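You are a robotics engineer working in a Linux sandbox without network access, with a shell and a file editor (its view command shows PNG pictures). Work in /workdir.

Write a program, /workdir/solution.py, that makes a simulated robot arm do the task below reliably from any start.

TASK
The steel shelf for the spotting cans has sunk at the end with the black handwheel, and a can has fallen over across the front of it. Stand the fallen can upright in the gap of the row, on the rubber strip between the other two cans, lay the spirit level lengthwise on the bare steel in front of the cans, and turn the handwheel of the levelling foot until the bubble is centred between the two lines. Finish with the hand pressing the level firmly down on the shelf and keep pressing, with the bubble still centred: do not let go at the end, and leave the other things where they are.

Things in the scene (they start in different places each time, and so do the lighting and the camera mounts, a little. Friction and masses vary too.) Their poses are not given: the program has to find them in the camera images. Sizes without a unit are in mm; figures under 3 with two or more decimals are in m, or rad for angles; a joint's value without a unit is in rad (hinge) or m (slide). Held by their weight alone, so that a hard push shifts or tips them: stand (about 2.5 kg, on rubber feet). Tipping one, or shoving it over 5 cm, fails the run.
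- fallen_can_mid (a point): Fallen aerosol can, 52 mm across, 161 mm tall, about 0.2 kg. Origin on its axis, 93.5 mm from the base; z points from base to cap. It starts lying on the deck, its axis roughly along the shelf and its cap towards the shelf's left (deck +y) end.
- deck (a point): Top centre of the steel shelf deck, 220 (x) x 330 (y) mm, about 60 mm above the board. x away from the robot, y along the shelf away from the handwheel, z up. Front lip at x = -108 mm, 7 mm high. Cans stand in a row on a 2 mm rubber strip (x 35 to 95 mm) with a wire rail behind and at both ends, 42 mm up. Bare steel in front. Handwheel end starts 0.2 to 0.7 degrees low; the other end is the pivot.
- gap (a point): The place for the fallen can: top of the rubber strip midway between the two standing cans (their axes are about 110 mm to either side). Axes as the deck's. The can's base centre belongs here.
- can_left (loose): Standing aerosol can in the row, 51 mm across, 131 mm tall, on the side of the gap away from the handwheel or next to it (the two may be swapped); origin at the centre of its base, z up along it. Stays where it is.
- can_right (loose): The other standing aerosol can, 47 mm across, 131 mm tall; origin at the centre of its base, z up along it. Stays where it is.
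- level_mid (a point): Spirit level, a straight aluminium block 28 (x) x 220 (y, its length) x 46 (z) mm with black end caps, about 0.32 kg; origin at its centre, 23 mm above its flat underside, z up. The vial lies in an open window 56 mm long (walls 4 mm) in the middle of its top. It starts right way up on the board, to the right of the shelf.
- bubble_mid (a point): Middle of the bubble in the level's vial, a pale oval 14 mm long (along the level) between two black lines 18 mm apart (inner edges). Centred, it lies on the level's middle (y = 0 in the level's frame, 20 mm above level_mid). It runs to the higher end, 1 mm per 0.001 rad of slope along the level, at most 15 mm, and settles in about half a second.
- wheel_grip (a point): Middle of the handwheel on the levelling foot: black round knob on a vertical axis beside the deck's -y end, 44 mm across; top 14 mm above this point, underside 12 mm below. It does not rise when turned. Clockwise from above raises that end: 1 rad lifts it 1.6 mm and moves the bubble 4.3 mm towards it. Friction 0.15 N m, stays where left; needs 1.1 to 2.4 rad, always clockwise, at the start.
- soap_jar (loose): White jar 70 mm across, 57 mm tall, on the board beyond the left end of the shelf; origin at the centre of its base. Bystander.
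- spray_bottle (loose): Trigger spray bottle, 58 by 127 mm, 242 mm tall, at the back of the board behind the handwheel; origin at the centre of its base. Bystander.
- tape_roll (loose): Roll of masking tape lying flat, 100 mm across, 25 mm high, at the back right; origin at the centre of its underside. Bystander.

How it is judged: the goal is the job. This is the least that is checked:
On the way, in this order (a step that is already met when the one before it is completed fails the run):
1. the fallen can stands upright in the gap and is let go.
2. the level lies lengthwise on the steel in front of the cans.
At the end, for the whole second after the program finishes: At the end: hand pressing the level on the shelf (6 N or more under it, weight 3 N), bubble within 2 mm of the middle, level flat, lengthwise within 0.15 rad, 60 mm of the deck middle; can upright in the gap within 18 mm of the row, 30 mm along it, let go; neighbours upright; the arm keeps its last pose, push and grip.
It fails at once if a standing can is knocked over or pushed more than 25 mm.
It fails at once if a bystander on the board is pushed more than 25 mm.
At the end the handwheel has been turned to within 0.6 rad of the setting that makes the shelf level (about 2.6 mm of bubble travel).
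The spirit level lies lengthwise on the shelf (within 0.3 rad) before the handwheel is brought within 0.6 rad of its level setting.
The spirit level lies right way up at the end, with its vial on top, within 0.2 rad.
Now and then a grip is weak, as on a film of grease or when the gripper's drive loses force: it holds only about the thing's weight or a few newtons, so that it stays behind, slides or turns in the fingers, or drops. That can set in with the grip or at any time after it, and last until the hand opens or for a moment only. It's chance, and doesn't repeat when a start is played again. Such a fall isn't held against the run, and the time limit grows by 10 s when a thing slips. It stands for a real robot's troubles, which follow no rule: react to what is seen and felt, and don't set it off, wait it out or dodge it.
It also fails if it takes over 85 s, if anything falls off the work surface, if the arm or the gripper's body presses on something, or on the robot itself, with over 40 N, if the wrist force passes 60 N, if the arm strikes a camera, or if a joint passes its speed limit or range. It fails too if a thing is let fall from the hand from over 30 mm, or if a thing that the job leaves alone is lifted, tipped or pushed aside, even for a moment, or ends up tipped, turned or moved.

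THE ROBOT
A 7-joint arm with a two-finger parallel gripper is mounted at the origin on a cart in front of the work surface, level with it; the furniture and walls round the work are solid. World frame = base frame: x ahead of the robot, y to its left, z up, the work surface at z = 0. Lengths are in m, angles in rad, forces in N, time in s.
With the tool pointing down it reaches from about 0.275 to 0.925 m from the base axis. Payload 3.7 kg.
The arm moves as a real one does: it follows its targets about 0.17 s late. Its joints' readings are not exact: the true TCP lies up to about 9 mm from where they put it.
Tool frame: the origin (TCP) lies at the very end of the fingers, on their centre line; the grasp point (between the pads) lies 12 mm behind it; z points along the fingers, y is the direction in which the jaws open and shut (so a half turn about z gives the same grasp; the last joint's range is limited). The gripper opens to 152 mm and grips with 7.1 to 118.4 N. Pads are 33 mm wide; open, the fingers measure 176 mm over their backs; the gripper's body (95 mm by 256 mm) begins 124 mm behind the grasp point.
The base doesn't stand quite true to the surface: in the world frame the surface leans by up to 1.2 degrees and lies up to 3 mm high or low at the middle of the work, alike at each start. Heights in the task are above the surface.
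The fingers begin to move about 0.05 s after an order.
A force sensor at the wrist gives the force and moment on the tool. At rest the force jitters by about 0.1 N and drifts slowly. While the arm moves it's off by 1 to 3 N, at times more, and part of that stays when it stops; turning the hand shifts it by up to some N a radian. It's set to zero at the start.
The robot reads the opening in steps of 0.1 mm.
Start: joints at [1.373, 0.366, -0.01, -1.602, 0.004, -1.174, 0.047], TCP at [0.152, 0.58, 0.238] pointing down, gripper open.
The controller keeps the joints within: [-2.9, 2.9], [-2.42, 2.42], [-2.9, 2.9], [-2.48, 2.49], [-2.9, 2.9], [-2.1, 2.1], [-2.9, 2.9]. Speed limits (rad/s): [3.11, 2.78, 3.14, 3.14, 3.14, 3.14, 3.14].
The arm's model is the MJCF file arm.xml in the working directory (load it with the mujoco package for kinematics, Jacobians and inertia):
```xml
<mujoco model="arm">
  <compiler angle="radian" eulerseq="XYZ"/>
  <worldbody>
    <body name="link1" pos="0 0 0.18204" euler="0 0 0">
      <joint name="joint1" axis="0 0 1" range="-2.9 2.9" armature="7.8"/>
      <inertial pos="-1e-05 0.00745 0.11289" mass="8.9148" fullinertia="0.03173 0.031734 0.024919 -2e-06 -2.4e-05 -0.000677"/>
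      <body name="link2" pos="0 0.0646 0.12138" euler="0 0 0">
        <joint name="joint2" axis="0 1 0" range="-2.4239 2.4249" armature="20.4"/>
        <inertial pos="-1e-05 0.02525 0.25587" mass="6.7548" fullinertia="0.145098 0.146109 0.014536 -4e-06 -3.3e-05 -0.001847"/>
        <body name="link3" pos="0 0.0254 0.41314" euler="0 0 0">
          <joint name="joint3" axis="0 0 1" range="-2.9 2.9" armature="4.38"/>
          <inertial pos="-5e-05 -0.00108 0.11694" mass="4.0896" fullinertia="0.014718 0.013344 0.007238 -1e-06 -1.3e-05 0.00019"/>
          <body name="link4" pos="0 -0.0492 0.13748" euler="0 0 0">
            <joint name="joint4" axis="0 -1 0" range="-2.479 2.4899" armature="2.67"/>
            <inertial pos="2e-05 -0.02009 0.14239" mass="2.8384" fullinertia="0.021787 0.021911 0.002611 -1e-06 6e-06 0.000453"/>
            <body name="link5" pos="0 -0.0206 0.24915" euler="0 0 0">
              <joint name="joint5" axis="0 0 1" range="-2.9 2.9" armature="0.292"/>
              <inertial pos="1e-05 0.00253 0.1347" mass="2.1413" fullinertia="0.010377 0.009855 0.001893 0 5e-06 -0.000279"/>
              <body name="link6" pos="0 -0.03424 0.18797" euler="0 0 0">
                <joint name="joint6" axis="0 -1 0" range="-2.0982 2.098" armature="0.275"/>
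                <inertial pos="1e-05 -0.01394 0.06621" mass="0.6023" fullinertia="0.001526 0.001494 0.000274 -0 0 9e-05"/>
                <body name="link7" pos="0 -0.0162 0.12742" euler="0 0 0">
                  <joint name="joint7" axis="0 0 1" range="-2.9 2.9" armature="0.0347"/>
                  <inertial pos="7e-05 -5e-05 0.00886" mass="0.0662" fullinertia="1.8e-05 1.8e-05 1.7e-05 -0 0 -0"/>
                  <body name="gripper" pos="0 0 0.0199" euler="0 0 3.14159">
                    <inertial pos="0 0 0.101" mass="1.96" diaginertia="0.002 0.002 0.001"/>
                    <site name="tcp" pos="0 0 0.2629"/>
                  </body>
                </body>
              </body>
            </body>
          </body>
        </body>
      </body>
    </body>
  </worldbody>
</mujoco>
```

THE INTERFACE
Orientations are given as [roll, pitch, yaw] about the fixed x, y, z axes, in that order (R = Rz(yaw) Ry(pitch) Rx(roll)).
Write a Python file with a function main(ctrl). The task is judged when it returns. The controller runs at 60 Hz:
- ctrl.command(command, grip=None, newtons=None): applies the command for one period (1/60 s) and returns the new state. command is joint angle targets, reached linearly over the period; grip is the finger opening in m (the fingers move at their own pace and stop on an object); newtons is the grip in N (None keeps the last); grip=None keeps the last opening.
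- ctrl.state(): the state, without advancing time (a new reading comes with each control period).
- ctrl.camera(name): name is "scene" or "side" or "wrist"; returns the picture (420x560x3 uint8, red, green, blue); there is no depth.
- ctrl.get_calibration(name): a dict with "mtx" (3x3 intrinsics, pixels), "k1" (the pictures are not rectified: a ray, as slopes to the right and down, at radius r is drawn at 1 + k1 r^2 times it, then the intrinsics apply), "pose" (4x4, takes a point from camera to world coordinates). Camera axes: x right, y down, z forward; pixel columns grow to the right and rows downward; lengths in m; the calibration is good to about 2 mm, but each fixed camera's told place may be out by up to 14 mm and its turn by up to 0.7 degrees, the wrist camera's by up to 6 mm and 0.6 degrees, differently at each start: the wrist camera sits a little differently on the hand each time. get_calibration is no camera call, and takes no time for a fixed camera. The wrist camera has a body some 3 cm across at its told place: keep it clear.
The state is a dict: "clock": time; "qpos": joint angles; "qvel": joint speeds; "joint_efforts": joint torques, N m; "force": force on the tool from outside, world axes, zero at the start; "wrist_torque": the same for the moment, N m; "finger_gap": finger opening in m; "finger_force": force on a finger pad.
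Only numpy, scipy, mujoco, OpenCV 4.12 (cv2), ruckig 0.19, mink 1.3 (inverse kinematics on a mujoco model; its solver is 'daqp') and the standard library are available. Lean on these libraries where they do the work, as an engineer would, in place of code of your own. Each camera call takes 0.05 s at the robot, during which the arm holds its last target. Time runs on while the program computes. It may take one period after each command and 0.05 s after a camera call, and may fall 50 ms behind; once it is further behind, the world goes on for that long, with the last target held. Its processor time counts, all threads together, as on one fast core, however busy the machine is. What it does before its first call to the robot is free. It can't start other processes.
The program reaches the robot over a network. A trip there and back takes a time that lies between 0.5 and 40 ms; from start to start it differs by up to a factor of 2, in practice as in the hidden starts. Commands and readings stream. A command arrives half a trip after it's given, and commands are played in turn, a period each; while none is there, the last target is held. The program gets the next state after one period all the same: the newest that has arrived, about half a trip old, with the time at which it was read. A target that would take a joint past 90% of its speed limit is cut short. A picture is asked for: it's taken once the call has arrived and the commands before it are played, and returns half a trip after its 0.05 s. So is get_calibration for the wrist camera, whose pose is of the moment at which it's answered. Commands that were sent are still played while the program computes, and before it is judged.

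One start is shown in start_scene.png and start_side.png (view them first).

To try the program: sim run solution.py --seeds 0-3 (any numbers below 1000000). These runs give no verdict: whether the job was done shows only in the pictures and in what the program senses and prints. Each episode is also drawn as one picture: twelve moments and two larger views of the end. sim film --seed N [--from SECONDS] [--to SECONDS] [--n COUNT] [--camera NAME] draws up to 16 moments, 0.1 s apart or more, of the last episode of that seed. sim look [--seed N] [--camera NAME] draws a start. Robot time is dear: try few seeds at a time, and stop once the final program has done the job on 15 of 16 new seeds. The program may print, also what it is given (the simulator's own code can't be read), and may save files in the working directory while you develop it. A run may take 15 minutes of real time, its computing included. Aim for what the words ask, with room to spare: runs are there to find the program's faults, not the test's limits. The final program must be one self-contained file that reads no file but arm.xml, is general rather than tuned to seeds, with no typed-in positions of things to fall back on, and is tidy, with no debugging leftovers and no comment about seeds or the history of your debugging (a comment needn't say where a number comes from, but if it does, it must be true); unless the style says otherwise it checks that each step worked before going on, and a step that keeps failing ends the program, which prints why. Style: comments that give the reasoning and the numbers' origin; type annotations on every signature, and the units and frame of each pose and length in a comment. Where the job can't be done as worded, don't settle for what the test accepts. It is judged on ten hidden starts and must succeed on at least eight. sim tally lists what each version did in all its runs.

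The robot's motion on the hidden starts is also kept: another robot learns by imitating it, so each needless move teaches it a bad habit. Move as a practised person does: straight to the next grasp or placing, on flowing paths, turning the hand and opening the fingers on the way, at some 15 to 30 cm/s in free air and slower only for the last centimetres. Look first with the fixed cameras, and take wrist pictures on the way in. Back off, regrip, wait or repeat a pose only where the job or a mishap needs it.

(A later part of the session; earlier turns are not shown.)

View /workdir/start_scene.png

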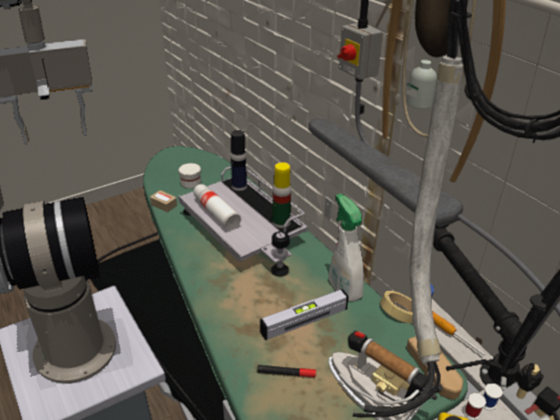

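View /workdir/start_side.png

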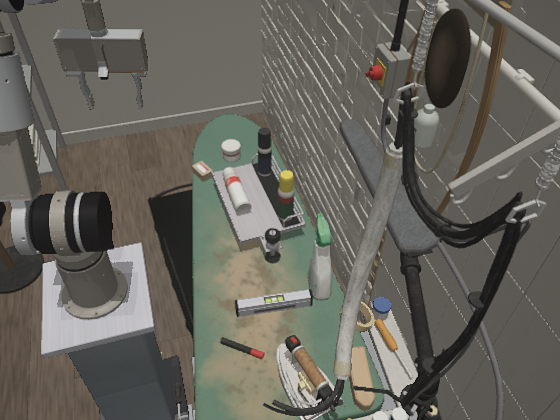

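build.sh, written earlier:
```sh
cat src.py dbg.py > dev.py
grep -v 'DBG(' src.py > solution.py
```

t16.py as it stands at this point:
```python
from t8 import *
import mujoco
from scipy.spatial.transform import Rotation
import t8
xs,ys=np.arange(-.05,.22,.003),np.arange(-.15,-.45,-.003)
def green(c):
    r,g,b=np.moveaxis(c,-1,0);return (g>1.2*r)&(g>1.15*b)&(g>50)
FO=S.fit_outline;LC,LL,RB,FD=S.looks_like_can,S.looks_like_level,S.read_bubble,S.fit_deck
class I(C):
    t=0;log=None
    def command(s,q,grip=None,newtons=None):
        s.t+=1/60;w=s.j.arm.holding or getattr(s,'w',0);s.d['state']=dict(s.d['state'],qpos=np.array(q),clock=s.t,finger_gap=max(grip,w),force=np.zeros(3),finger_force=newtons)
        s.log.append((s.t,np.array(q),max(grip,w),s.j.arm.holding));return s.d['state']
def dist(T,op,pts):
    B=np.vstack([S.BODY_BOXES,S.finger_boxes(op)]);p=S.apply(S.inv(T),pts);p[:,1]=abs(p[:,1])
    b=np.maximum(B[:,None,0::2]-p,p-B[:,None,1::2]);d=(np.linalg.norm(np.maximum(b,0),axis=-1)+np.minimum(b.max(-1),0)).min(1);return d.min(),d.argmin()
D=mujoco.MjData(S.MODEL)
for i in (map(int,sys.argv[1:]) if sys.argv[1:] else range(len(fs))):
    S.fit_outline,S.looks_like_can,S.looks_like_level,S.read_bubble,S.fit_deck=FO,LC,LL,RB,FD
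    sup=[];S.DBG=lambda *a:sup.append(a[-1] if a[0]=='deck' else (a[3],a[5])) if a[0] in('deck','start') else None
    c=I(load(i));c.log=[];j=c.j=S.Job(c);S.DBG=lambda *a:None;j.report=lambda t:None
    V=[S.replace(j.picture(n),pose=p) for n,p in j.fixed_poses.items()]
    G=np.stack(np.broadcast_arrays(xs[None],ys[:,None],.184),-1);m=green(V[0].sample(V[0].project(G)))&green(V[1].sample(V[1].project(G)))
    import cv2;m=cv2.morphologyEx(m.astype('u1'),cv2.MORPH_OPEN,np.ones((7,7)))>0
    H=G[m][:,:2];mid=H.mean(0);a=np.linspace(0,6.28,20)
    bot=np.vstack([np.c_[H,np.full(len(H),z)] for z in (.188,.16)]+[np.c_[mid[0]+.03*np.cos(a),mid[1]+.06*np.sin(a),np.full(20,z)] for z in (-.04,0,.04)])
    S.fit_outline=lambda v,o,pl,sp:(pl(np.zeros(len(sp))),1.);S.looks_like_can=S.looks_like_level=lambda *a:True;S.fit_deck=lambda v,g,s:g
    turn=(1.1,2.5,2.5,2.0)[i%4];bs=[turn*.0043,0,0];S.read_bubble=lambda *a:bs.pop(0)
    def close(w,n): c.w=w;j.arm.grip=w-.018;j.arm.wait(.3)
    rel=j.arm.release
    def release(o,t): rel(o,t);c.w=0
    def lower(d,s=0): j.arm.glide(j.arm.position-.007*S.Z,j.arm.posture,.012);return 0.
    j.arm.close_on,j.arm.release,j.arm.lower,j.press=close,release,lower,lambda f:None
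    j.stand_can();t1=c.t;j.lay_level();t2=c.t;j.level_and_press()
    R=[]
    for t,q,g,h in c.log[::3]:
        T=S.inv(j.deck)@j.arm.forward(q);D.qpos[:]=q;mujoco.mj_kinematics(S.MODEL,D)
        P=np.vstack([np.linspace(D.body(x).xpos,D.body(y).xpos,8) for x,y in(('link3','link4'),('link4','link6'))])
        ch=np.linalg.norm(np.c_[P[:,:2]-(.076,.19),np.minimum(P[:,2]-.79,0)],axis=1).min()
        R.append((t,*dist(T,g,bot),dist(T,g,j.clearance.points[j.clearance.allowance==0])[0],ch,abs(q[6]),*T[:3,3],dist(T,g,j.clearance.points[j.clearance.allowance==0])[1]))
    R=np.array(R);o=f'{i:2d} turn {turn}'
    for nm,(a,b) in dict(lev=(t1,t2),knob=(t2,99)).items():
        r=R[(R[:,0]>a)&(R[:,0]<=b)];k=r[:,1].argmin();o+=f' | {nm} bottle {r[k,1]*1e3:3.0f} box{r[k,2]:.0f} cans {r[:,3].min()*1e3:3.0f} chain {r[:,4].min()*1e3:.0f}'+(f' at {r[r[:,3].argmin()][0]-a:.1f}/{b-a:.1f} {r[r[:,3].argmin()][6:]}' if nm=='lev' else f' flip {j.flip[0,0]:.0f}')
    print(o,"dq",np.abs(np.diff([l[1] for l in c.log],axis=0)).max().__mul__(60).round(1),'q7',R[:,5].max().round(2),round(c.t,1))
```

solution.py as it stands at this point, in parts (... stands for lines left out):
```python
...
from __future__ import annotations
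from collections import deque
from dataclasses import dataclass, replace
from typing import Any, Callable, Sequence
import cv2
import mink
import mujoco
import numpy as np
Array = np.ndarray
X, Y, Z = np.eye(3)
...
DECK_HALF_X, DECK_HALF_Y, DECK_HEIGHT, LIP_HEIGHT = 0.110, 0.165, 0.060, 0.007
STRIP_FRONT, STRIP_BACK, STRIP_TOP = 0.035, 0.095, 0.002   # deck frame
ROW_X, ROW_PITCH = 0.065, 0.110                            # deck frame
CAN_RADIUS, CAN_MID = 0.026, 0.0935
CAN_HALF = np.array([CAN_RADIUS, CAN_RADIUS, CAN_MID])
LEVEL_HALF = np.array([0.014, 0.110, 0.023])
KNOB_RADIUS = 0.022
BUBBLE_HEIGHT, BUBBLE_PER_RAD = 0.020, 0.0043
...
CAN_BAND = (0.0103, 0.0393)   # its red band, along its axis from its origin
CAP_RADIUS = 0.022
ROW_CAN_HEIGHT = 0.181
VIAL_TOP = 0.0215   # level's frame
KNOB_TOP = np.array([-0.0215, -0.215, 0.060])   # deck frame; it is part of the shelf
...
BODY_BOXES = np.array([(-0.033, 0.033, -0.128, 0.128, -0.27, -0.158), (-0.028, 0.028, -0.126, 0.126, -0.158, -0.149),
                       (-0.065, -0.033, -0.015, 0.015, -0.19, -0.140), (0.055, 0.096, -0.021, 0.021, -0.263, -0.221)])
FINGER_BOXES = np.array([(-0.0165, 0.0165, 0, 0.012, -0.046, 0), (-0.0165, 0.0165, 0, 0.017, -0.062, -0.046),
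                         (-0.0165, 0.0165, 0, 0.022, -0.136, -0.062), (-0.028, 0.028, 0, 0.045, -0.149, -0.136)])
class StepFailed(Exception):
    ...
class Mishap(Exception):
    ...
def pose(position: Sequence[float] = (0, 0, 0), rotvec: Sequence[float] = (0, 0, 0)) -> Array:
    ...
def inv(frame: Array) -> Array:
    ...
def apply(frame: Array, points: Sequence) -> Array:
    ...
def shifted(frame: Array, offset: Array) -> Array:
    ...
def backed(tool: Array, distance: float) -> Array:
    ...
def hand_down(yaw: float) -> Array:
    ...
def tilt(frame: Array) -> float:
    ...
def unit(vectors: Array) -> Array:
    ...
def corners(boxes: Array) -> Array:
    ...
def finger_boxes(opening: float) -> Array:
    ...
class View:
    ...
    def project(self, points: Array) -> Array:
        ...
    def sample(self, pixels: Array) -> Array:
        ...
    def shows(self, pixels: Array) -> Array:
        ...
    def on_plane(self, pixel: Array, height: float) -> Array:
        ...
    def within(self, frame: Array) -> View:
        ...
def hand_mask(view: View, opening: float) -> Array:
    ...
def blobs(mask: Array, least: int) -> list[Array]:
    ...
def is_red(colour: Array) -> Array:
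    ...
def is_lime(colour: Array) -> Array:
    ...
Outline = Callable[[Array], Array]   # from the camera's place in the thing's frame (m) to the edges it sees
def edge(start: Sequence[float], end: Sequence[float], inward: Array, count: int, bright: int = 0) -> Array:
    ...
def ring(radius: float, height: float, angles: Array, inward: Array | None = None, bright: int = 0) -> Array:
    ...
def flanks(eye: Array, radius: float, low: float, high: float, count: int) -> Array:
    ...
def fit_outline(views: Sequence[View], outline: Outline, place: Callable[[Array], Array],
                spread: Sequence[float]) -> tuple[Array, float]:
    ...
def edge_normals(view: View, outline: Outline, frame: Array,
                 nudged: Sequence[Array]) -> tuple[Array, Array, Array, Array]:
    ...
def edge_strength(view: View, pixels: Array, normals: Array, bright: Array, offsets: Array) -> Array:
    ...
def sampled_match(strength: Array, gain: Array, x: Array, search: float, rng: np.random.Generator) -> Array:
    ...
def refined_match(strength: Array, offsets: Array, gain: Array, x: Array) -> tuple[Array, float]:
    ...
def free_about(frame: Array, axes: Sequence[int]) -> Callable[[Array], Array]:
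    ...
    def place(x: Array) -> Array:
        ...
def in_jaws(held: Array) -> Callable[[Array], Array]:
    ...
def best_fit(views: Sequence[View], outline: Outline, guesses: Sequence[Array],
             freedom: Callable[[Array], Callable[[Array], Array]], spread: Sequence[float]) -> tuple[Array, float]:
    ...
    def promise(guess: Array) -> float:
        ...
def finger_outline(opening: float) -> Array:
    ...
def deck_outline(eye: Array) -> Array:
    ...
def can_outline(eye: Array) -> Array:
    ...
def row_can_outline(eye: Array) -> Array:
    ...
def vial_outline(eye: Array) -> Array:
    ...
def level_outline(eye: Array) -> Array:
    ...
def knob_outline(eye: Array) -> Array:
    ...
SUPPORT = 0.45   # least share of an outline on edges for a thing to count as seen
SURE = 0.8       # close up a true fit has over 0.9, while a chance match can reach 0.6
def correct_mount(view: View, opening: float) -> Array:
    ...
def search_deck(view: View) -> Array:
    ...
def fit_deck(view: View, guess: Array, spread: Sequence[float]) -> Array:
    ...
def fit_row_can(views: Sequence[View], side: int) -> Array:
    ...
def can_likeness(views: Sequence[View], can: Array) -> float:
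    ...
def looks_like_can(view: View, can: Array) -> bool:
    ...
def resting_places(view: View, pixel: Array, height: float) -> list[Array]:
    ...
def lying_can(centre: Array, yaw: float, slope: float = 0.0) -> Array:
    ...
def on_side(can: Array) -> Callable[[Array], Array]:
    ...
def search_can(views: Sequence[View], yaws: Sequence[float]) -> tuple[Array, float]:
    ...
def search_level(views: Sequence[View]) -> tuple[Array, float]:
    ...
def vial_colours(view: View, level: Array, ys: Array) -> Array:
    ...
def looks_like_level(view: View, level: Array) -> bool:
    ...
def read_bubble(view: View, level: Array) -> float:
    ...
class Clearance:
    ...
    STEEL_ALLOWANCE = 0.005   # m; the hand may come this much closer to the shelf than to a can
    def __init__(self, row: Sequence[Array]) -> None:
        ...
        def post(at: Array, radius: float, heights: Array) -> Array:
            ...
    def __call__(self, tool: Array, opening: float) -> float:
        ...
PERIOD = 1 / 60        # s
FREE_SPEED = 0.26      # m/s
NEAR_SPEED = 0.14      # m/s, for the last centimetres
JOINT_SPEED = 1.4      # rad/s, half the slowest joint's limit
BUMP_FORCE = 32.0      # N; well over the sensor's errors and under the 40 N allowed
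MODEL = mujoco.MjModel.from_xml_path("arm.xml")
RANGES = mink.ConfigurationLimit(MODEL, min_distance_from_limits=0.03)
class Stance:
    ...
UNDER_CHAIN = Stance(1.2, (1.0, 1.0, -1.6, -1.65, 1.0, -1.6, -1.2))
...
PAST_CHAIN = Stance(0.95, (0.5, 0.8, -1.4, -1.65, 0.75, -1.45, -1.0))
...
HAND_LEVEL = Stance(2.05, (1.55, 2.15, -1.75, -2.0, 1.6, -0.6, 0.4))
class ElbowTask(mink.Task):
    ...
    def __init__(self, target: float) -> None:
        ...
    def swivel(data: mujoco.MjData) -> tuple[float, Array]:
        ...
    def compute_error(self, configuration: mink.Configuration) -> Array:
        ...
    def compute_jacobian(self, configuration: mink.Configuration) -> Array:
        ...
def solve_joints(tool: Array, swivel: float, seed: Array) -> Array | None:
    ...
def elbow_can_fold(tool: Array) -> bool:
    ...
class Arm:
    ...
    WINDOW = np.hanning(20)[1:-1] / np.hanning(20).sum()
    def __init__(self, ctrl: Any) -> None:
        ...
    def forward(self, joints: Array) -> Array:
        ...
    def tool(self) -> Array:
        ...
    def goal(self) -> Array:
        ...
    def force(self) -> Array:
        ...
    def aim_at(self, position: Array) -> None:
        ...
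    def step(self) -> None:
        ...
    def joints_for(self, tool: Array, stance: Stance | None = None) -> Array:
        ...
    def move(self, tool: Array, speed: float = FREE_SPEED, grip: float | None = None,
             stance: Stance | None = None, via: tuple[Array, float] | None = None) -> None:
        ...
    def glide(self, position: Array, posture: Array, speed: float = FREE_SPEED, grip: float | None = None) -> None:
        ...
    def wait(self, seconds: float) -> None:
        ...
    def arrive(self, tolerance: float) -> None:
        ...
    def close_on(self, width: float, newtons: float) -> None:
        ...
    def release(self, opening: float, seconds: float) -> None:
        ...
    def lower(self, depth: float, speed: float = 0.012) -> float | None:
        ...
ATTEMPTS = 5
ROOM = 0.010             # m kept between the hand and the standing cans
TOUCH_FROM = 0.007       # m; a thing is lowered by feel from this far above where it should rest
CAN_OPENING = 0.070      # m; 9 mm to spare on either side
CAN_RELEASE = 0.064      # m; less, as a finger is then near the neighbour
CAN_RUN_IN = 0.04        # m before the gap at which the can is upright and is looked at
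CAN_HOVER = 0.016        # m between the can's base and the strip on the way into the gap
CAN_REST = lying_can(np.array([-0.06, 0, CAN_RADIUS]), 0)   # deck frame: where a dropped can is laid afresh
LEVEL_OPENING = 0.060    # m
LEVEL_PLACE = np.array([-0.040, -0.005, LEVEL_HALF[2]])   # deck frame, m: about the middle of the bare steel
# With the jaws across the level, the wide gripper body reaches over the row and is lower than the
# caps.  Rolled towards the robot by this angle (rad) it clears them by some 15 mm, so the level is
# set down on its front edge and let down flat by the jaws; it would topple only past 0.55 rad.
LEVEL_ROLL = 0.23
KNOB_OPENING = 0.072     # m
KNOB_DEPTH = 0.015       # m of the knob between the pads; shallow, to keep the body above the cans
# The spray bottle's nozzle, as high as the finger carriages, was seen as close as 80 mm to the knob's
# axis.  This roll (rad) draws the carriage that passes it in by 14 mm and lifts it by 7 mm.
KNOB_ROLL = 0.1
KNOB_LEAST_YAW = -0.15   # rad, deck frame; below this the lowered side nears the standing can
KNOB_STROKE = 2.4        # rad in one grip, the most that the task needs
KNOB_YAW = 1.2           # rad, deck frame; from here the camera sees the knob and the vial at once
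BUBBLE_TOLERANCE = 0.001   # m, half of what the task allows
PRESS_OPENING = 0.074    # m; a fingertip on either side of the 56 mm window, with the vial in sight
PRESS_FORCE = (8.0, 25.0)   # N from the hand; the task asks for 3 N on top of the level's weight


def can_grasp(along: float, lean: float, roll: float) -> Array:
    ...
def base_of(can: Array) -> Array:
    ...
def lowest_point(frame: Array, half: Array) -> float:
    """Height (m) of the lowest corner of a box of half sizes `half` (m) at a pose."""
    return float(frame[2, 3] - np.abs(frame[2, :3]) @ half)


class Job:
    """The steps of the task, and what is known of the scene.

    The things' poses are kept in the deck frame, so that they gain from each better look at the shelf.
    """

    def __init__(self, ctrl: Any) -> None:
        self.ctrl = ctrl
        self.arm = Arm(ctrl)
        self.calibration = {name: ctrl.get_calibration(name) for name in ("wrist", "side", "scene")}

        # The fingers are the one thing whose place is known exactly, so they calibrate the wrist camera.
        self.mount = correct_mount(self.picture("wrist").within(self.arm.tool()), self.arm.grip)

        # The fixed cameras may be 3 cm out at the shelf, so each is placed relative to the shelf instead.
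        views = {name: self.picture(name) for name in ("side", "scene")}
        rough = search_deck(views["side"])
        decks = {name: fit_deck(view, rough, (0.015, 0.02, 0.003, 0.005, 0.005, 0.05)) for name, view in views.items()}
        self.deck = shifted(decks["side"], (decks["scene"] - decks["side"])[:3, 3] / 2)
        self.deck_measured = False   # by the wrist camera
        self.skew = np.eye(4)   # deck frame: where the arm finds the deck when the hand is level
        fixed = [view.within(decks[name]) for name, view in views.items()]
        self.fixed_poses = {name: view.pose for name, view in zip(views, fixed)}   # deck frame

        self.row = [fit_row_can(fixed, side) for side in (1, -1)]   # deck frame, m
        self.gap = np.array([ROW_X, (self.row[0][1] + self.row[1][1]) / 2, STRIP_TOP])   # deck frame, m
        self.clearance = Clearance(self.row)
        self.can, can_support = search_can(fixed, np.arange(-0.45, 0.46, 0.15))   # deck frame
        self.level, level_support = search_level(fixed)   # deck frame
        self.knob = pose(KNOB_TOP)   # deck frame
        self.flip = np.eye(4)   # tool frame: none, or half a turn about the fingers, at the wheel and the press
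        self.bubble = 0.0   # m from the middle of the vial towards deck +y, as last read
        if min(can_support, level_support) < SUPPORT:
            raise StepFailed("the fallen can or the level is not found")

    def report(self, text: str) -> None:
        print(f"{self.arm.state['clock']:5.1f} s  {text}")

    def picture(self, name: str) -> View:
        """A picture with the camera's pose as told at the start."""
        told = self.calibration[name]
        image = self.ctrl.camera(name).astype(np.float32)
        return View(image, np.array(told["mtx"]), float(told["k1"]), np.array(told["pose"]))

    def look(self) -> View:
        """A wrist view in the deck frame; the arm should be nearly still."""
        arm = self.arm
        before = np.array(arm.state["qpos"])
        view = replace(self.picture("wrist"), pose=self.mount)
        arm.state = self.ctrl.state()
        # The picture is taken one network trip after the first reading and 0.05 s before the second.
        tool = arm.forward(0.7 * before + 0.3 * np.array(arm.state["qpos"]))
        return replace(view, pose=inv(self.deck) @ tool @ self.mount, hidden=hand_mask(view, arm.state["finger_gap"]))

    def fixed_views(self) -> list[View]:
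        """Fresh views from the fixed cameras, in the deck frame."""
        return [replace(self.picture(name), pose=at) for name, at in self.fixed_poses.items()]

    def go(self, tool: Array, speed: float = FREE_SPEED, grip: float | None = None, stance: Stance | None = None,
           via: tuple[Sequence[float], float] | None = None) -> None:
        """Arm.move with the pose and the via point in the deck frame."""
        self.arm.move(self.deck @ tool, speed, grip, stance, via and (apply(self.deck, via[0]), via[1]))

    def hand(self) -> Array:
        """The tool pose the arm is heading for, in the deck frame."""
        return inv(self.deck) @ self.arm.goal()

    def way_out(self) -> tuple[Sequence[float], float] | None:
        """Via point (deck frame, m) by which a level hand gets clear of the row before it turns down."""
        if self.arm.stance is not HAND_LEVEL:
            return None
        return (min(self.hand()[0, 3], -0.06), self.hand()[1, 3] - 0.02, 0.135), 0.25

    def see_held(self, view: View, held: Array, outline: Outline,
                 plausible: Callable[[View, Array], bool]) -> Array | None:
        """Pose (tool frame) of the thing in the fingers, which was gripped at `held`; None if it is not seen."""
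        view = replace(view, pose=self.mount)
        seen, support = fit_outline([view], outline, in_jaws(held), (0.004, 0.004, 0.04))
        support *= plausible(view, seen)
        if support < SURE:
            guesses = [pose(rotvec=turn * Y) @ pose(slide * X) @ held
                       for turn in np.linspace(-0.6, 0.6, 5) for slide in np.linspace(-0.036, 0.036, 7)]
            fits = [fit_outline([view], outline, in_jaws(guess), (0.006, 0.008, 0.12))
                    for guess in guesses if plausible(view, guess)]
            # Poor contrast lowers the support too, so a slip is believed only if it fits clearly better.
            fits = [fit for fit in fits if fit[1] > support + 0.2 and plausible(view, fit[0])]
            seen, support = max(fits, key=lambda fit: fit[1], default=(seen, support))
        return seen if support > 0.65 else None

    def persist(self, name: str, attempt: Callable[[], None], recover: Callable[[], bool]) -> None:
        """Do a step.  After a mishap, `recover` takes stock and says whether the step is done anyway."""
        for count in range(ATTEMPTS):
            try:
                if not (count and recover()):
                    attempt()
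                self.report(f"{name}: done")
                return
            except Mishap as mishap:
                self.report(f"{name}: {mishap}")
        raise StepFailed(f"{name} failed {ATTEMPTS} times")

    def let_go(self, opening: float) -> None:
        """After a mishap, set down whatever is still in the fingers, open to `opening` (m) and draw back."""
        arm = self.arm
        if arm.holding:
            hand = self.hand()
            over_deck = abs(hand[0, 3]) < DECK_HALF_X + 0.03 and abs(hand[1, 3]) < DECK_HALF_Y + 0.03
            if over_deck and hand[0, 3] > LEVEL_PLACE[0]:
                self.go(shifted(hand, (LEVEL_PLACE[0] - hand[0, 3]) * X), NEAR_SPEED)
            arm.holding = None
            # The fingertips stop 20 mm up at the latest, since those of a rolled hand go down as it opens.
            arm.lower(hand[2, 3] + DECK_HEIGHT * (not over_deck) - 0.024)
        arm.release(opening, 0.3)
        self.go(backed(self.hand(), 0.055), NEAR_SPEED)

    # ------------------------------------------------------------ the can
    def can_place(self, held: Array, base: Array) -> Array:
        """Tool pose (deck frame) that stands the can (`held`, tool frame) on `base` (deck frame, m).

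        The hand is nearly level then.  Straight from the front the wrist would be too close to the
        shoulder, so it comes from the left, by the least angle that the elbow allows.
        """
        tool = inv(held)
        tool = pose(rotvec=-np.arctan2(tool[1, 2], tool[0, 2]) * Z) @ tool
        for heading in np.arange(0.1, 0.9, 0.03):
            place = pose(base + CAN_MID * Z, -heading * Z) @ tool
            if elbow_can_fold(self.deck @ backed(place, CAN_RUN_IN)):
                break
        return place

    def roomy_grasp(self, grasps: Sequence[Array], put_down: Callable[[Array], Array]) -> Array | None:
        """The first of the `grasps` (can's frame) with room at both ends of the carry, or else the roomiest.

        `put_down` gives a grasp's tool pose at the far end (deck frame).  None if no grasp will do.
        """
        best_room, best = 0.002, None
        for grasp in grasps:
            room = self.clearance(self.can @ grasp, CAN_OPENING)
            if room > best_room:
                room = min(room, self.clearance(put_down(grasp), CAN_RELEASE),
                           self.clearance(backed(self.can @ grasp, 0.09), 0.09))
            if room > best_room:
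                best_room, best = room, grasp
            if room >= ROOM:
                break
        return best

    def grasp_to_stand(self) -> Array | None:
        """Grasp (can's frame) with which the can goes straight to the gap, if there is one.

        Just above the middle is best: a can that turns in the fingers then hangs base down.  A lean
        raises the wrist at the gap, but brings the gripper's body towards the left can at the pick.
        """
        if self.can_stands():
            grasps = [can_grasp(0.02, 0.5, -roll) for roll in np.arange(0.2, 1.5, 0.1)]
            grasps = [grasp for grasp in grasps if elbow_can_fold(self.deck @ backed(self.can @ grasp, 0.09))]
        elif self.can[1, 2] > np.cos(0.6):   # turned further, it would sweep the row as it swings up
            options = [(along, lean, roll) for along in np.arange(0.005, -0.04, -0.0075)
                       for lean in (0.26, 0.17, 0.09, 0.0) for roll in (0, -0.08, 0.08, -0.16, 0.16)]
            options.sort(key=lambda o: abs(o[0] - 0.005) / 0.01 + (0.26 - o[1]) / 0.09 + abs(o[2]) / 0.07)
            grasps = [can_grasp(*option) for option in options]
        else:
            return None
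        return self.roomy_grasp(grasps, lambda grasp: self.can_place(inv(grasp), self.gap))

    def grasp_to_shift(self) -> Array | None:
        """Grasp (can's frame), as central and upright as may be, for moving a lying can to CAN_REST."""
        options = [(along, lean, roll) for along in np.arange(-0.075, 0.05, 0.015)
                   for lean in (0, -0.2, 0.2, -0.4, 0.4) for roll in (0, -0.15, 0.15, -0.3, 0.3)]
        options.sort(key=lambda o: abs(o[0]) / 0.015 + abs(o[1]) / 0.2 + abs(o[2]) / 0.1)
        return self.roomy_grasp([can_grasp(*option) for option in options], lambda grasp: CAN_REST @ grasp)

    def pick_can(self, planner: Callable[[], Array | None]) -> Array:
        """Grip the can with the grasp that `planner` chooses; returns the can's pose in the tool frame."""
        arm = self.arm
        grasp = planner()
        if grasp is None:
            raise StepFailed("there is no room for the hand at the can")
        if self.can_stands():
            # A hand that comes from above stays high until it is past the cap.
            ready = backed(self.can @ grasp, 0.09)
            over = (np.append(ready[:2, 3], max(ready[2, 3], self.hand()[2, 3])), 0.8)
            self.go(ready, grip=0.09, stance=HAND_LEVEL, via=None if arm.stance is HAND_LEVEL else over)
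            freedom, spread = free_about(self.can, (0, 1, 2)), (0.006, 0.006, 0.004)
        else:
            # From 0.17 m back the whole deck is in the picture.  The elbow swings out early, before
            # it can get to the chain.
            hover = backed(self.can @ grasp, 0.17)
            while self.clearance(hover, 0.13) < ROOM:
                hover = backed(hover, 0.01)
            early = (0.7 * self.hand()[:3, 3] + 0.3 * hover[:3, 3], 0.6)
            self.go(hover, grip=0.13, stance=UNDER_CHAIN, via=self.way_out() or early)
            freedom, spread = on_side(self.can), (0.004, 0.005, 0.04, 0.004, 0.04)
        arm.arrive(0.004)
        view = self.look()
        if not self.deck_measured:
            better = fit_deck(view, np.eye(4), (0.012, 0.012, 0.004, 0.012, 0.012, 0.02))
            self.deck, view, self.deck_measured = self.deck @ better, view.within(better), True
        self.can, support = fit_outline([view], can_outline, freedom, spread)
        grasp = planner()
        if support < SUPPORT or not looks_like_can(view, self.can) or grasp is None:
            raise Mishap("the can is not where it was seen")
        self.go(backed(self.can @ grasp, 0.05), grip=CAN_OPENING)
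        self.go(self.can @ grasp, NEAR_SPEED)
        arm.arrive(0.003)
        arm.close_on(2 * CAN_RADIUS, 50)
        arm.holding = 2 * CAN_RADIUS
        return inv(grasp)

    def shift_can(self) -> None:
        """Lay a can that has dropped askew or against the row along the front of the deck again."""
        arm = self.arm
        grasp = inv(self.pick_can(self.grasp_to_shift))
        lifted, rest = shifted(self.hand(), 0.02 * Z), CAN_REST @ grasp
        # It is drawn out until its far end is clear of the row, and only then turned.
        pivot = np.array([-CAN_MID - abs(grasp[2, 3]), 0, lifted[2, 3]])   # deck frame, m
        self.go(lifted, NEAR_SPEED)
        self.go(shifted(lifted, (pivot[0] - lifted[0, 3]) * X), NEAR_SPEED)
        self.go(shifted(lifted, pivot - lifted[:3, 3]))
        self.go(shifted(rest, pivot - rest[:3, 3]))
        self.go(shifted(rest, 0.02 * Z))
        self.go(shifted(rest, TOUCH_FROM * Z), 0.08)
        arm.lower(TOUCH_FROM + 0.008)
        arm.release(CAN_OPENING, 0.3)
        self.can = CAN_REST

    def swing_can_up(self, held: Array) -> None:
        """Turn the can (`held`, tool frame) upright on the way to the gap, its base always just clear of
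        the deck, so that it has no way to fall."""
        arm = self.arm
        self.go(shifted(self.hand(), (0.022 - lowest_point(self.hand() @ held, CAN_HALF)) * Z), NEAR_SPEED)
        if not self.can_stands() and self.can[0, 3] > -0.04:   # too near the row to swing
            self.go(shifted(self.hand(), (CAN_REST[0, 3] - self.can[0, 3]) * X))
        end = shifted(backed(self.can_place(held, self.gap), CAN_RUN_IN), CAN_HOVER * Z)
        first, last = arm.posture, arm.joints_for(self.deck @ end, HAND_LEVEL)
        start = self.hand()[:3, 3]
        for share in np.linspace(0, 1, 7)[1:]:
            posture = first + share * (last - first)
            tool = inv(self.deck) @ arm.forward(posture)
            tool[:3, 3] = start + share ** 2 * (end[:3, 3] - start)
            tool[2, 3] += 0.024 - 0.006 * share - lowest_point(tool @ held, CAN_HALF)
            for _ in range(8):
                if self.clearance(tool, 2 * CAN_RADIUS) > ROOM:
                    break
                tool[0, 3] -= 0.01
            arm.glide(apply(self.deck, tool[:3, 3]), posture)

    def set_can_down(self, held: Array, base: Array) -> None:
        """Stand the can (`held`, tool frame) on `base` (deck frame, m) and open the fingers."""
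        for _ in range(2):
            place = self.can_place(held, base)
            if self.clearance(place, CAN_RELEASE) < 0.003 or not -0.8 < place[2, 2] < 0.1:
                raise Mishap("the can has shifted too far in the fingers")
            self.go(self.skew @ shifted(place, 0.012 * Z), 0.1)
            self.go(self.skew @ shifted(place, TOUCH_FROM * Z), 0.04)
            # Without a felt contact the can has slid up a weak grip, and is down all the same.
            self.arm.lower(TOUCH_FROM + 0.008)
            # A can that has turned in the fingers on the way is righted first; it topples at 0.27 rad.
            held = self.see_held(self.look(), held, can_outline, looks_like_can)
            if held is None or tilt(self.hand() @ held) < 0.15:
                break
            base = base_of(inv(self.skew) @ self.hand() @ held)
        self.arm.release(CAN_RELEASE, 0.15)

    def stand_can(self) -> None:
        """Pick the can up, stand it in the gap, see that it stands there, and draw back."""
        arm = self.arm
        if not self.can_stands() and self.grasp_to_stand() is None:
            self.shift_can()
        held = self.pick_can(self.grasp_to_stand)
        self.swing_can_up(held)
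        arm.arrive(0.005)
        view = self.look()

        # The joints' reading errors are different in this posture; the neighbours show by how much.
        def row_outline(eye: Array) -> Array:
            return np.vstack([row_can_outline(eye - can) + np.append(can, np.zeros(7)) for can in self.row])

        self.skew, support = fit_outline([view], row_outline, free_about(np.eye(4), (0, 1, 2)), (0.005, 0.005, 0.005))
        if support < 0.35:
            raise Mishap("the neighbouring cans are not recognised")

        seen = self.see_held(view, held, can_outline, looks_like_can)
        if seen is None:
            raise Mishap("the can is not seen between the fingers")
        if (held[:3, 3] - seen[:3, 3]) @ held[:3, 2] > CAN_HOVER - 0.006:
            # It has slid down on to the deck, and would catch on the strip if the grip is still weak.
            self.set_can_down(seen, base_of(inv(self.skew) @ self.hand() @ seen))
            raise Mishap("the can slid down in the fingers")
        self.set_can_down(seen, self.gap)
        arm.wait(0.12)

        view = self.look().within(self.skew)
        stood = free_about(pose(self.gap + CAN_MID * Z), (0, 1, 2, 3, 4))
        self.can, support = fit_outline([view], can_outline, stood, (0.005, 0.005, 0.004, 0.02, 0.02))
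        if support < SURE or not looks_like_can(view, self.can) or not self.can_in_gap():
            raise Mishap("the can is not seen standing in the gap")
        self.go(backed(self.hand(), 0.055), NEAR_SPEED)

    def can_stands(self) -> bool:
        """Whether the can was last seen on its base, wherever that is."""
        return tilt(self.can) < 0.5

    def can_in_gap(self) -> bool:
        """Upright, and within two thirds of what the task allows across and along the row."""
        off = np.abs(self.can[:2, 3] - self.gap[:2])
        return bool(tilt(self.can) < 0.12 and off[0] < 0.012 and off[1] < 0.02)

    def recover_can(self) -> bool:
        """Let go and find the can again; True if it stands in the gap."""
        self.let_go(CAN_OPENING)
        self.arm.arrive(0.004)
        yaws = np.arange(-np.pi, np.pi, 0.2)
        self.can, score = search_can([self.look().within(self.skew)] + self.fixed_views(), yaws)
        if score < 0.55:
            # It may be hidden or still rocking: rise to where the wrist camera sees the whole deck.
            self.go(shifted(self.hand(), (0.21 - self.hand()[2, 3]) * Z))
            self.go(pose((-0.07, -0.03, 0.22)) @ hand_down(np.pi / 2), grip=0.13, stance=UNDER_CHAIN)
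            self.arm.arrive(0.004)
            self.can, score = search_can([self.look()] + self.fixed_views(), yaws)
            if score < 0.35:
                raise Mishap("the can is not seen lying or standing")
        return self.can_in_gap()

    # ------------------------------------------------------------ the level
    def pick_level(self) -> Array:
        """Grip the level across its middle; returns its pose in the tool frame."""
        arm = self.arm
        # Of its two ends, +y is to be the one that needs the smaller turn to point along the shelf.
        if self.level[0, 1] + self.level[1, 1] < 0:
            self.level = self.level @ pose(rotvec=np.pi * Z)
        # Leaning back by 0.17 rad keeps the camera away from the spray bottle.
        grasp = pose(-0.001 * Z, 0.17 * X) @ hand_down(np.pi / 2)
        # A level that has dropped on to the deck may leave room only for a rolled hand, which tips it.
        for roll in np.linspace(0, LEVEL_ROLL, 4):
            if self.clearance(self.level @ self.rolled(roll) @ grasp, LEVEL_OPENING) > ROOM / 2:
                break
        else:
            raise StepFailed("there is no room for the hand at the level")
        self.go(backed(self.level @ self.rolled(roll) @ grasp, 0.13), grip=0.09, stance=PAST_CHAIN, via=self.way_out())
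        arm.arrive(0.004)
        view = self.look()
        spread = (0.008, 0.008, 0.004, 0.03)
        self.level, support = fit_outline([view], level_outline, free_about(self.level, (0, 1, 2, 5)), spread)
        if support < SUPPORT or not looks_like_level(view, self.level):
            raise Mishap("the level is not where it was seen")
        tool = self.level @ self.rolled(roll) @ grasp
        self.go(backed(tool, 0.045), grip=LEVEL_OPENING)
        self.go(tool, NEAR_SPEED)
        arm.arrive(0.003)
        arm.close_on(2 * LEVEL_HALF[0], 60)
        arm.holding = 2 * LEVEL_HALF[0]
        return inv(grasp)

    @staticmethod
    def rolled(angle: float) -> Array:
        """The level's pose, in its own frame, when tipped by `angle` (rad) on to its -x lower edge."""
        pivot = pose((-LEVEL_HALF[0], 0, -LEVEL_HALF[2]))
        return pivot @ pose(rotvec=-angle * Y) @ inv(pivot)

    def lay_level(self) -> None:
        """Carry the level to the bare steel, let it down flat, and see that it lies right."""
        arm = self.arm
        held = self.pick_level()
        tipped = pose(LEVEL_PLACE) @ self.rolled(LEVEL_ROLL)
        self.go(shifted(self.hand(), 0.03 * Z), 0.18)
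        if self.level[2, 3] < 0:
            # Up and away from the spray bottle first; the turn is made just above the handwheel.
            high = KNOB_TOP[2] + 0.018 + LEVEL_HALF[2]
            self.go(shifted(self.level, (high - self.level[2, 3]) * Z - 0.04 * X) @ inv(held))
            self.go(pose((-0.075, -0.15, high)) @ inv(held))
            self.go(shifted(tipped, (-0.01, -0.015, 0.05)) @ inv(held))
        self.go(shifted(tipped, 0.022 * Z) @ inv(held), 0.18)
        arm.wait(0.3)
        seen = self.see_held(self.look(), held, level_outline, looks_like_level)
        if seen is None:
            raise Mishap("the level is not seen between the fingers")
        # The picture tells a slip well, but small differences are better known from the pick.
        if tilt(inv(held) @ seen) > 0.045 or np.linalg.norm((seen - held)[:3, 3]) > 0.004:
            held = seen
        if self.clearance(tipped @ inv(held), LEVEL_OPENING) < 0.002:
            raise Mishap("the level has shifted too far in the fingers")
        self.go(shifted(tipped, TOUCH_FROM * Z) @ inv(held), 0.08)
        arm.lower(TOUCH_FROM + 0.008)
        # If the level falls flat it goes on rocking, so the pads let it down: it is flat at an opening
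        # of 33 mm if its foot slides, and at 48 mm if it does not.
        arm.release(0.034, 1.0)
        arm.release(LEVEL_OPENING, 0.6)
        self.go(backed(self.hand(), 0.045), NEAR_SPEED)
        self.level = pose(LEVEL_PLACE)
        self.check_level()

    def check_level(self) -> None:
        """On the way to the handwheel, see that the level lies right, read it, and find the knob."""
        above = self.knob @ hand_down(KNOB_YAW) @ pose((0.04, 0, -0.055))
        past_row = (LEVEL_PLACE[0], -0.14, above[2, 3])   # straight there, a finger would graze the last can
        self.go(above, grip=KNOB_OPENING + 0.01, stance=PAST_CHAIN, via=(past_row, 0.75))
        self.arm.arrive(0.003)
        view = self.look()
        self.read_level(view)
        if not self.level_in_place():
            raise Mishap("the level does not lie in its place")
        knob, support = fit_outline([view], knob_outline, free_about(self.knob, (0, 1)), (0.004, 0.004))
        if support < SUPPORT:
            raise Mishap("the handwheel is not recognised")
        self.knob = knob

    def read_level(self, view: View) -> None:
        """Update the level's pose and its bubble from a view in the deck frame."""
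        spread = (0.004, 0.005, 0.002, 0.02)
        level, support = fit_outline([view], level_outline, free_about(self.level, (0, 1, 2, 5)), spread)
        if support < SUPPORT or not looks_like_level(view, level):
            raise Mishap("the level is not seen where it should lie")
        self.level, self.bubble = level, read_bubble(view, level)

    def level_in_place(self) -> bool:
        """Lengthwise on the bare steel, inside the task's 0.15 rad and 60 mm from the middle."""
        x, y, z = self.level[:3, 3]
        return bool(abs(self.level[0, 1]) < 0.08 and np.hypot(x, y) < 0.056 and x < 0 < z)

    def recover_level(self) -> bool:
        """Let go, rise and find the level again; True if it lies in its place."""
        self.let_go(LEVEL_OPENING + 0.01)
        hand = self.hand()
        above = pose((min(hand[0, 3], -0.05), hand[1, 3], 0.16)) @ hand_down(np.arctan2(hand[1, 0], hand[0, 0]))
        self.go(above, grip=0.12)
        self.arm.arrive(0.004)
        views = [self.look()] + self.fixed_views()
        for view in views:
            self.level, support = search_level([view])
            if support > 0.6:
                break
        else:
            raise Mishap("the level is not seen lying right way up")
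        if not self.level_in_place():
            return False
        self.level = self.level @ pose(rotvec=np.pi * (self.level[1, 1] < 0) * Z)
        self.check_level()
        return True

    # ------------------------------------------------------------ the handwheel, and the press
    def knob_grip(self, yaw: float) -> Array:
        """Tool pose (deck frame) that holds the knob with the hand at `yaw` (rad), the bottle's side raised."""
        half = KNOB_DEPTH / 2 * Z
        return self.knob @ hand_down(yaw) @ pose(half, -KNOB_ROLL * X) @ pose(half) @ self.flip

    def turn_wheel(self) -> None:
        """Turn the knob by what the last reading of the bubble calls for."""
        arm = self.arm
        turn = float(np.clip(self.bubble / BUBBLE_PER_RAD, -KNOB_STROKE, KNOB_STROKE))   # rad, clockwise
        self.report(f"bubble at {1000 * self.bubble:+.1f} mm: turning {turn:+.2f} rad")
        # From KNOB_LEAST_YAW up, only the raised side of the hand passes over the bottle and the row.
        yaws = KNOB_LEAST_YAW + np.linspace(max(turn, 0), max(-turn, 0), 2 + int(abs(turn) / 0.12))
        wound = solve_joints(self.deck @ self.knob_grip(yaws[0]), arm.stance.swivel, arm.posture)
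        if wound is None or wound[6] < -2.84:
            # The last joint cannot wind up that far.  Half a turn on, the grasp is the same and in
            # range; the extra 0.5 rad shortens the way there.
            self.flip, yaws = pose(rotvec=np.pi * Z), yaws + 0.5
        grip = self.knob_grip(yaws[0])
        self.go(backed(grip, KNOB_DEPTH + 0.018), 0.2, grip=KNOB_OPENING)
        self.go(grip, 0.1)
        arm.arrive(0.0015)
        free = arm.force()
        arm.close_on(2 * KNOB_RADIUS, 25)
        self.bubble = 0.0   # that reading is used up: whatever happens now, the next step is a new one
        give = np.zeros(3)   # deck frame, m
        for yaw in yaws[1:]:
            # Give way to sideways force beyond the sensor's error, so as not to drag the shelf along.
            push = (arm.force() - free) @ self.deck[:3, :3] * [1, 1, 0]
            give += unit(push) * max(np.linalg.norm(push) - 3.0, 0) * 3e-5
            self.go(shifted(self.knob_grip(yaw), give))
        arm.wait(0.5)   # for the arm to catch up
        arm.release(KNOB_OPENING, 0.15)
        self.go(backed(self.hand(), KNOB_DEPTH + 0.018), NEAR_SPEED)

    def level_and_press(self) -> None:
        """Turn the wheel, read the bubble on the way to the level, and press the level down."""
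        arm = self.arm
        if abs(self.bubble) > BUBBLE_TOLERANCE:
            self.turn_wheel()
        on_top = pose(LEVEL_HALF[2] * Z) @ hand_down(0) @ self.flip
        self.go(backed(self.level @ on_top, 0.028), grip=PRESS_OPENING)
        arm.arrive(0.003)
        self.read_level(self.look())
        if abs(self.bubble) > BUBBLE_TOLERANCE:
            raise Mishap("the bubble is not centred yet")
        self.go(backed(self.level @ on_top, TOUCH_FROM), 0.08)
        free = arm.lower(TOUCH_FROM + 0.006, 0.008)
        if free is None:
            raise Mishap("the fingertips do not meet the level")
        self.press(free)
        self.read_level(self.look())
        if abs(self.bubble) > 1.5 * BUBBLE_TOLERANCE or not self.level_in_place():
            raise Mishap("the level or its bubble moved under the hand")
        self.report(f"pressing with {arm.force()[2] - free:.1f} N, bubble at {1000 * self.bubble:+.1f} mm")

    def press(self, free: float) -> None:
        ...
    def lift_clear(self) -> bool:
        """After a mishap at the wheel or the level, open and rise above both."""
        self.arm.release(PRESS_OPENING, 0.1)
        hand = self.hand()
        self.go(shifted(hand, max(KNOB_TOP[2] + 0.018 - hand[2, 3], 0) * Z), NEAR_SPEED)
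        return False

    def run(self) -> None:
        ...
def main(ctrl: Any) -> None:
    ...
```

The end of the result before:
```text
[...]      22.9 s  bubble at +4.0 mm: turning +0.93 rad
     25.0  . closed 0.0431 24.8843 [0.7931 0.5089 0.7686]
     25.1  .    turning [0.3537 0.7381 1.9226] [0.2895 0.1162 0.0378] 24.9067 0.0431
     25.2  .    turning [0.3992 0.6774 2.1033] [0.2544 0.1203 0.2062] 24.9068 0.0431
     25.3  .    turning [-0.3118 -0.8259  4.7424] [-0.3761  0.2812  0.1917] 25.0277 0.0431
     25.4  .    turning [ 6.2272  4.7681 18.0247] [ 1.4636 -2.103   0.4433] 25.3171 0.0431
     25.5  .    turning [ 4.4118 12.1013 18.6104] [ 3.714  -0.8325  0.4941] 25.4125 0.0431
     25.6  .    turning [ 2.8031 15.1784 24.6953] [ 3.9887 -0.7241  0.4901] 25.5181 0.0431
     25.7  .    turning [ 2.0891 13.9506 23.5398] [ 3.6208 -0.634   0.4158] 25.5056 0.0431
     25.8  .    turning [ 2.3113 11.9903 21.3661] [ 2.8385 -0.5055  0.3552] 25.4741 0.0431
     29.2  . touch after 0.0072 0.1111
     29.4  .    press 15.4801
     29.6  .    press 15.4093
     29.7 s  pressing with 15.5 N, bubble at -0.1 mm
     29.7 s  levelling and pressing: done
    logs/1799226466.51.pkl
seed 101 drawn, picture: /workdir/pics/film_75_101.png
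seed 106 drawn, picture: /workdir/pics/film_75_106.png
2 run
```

```bash
cd /workdir && cat > ed14.py <<'E'
exec(open('ed1.py').read().split("rep('''")[0])
between("    def knob_grip(self","    def level_and_press",'''    def turn_wheel(self) -> None:
        """Turn the knob by what the last reading of the bubble calls for.

        Only the last joint turns: the others follow too roughly to move with something fixed in the fingers.
        """
        arm = self.arm
        turn = self.bubble / BUBBLE_PER_RAD   # rad, clockwise
        self.report(f"bubble at {1000 * self.bubble:+.1f} mm: turning {turn:+.2f} rad")
        axis = self.knob @ pose(-KNOB_DEPTH / 2 * Z, -KNOB_TILT * Y)   # crosses the knob's axis between the pads
        grip = axis @ hand_down(min(KNOB_YAW, turn)) @ pose(KNOB_DEPTH / 2 * Z)
        self.go(backed(grip, KNOB_DEPTH + 0.018), 0.2, grip=KNOB_OPENING)
        self.go(grip, 0.1)
        arm.arrive(0.0015)
        free = arm.force()
        arm.close_on(2 * KNOB_RADIUS, KNOB_GRIP)
        self.bubble = 0.0   # that reading is used up: whatever happens now, the next step is a new one
        count = max(1, round(abs(turn) / 1.2 / PERIOD))
        for i in range(count + 30):   # half a second more for the arm to catch up
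            # Give way to sideways force beyond the sensor's error, so as not to drag the shelf along.
            push = (arm.force() - free) * [1, 1, 0]
            arm.position = arm.position + unit(push) * max(np.linalg.norm(push) - 3.0, 0) * 0.0004 * PERIOD
            arm.posture = arm.posture + np.eye(7)[6] * turn / count * (i < count)
            arm.step()
            if i % 12 == 11: DBG("   turning", arm.force() - free, arm.state["wrist_torque"] - np.cross(0.255 * arm.tool()[:3, 2], arm.force()), arm.state["finger_force"], arm.state["finger_gap"])
        arm.release(KNOB_OPENING, 0.15)
        self.go(backed(self.hand(), KNOB_DEPTH + 0.018), NEAR_SPEED)

''')
between("# The spray bottle's nozzle, as high","KNOB_YAW = 1.2",'''# The spray bottle's nozzle, as high as the finger carriages, was seen as close as 80 mm behind the knob's
# axis.  Tipping the hand towards the robot by this angle (rad) draws a passing carriage 13 mm away
# from it and lifts it by 7 mm, while the pads creep 2 mm up and down on the knob.
KNOB_TILT = 0.1
KNOB_GRIP = 18.0         # N; twice what the knob's 0.15 N m takes at a friction coefficient of 0.4
''')
rep("KNOB_OPENING = 0.072     # m","KNOB_OPENING = 0.064     # m; 10 mm to spare on either side")
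rep("grip=KNOB_OPENING + 0.01, stance","grip=KNOB_OPENING + 0.018, stance")
rep(" @ hand_down(0) @ self.flip"," @ hand_down(0)")
rep('''        self.flip = np.eye(4)   # tool frame: none, or half a turn about the fingers, at the wheel and the press
''','')
rep('''        self.arm.release(PRESS_OPENING, 0.1)
''','''        self.arm.release(KNOB_OPENING, 0.1)
''')
open('src.py','w').write(s)
E
python ed14.py; sh build.sh; sed -i "s/else f' flip {j.flip\[0,0\]:.0f}'/else ''/" t16.py; python t16.py 1 3 8 9 14 15 18 25 26 28; sim run dev.py --seeds 101,106 | grep -v -e ' deck \[' -e plan | grep -A40 -e 'bubble at' -e '^seed' | grep -v -e held -e row -e ' can' -e start
```

```text
 1 turn 2.5 | lev bottle  83 box1 cans  24 chain 212 at 9.6/9.9 [-0.034 -0.144  0.114  4.   ] | knob bottle  22 box1 cans  18 chain 236 dq 2.2 q7 2.51 23.5
 3 turn 2.0 | lev bottle  42 box3 cans  25 chain 196 at 9.1/9.5 [-0.038 -0.137  0.113  4.   ] | knob bottle  52 box1 cans  18 chain 224 dq 2.0 q7 2.39 22.8
 8 turn 1.1 | lev bottle  87 box3 cans  25 chain 208 at 9.5/9.9 [-0.036 -0.141  0.113  4.   ] | knob bottle  44 box1 cans  45 chain 233 dq 2.0 q7 2.48 22.2
 9 turn 2.5 | lev bottle  44 box6 cans  25 chain 213 at 9.0/9.4 [-0.038 -0.137  0.113  4.   ] | knob bottle  13 box1 cans  18 chain 236 dq 2.0 q7 2.58 23.3
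14 turn 2.5 | lev bottle  37 box6 cans  30 chain 214 at 9.2/9.5 [-0.032 -0.147  0.114  4.   ] | knob bottle  12 box1 cans  18 chain 239 dq 1.9 q7 2.53 23.2
15 turn 2.0 | lev bottle  24 box6 cans  22 chain 216 at 9.0/9.3 [-0.03  -0.151  0.115  4.   ] | knob bottle  13 box1 cans  18 chain 240 dq 1.8 q7 2.53 22.5
18 turn 2.5 | lev bottle  82 box1 cans  23 chain 205 at 9.4/9.8 [-0.034 -0.144  0.114  4.   ] | knob bottle  38 box1 cans  16 chain 230 dq 2.2 q7 2.32 22.9
25 turn 2.5 | lev bottle  57 box3 cans  25 chain 192 at 9.5/9.8 [-0.036 -0.141  0.113  4.   ] | knob bottle  58 box1 cans  18 chain 219 dq 2.0 q7 2.3 23.0
26 turn 2.5 | lev bottle  39 box3 cans  26 chain 205 at 8.9/9.3 [-0.038 -0.137  0.113  4.   ] | knob bottle  13 box1 cans  16 chain 230 dq 1.7 q7 2.56 22.8
28 turn 1.1 | lev bottle  58 box6 cans  25 chain 215 at 9.0/9.3 [-0.036 -0.141  0.113  4.   ] | knob bottle  12 box1 cans  45 chain 236 dq 2.0 q7 2.63 22.1
seed 101: ran (27.87 s, 0.28 s of it while the program computed)
  peaks (forces smoothed over 0.04 s; joint_speed as a share of its limit): {'wrist_N': 19.07, 'joint_speed': 0.57}
  printed:
      3.2  . deck world [0.5733 0.1632 0.0659] [ 0.0155 -0.0133  0.0369]
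      4.6  . closed 0.0514 49.9579 [-0.2845 -0.0694 -0.6531]
      8.0  . touch after 0.0114 0.1633
      8.4  . stood [ 0.0656 -0.0032  0.0939] 0.0052 0.973 1.0
     11.2  . level [-0.0985 -0.3803 -0.029 ] 0.9318 0.0
     12.5  . closed 0.0278 59.7804 [ 1.715  -0.9303  3.0211]
     16.1  . touch after 0.0108 0.0942
     19.4  . knob [-0.0219 -0.2204  0.06  ] 1.0
     19.4 s  laying the level: done
     19.4 s  level 48 mm from the deck's middle, 0.00 rad from lengthwise
     19.4 s  bubble at +9.1 mm: turning +2.12 rad
     20.7  . closed 0.0432 18.0051 [-2.7661  3.9333  5.7211]
     20.9  .    turning [-2.3685  3.6274  6.8865] [-0.0816  0.2253  0.1273] 18.0012 0.0432
     21.1  .    turning [-1.0621  2.6709  5.8545] [-0.0956  0.0032  0.201 ] 17.791 0.0432
     21.3  .    turning [-0.6675  0.4023  5.3558] [-0.4607 -0.0824  0.1713] 17.4591 0.0432
     21.5  .    turning [-0.2574  0.4311  1.2203] [-0.7446  0.0177  0.1671] 17.4514 0.0432
     21.7  .    turning [-0.0554  0.4464  1.4931] [-0.7922  0.3217  0.1844] 17.6281 0.0431
     21.9  .    turning [-0.3083 -0.3235  3.0141] [-0.8513  0.7091  0.19  ] 17.8471 0.0431
     22.1  .    turning [-0.2656 -1.4792  5.11  ] [-0.9811  0.7586  0.1802] 18.2051 0.0431
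     22.3  .    turning [-1.5765 -2.8602  6.8552] [-0.9018  1.0056  0.23  ] 18.4217 0.0431
     22.5  .    turning [-2.638  -6.002  11.1929] [-0.9003  1.2756  0.2346] 18.7177 0.0431
     22.7  .    turning [-5.3539 -7.8766 14.2328] [-0.6697  1.6285  0.2672] 18.9941 0.0431
     22.9  .    turning [-6.2079 -7.288  16.8764] [0.0163 1.5777 0.3424] 19.0001 0.0431
     26.0  . touch after 0.0076 0.1114
     26.2  .    press 14.428
     26.4  .    press 14.3823
     26.5 s  pressing with 14.5 N, bubble at +0.5 mm
     26.5 s  levelling and pressing: done
    logs/1799226567.07.pkl
seed 106: ran (26.71 s, 0.27 s of it while the program computed)
  peaks (forces smoothed over 0.04 s; joint_speed as a share of its limit): {'wrist_N': 15.65, 'joint_speed': 0.53}
  printed:
      3.2  . deck world [0.5751 0.1305 0.0658] [ 0.0111 -0.0123 -0.0039]
      4.6  . closed 0.0514 50.0 [-0.1921  0.6425  1.069 ]
      7.9  . touch after 0.011 0.1639
      8.3  . stood [ 0.0674 -0.0087  0.0957] 0.0067 0.9583 1.0
     10.9  . level [-0.0672 -0.348  -0.0359] 1.0 0.0
     12.2  . closed 0.0278 59.7678 [ 0.7723 -0.294   3.7595]
     15.7  . touch after 0.011 0.0895
     19.0  . knob [-0.0214 -0.22    0.06  ] 1.0
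     19.0 s  laying the level: done
     19.0 s  level 48 mm from the deck's middle, 0.00 rad from lengthwise
     19.0 s  bubble at +5.5 mm: turning +1.28 rad
     20.3  . closed 0.0431 17.932 [0.2322 0.9228 1.6892]
     20.5  .    turning [0.6812 0.4209 2.562 ] [-0.0436  0.2248  0.1752] 17.9312 0.0431
     20.7  .    turning [-1.2055 -0.3765  2.8382] [-0.1677  0.0056  0.2183] 17.7738 0.0431
     20.9  .    turning [-0.5638  1.1475  2.237 ] [-0.4107 -0.2641  0.2032] 17.45 0.0431
     21.1  .    turning [0.1847 0.7949 1.5663] [-0.5845 -0.1539  0.1909] 17.4351 0.0431
     21.3  .    turning [1.088  0.108  0.8421] [-0.8601  0.2862  0.2081] 17.532 0.0429
     21.5  .    turning [ 0.13   -1.1277  1.713 ] [-0.7621  0.4466  0.2196] 17.7352 0.0429
     21.7  .    turning [ 0.1512 -3.3299  4.686 ] [-0.739   0.5663  0.2045] 18.0423 0.0429
     24.9  . touch after 0.0073 0.1111
     25.1  .    press 15.1038
     25.2  .    press 15.1024
     25.4 s  pressing with 15.1 N, bubble at +0.1 mm
     25.4 s  levelling and pressing: done
    logs/1799226567.53.pkl
seed 101 drawn, picture: /workdir/pics/film_77_101.png
seed 106 drawn, picture: /workdir/pics/film_77_106.png
2 run
```

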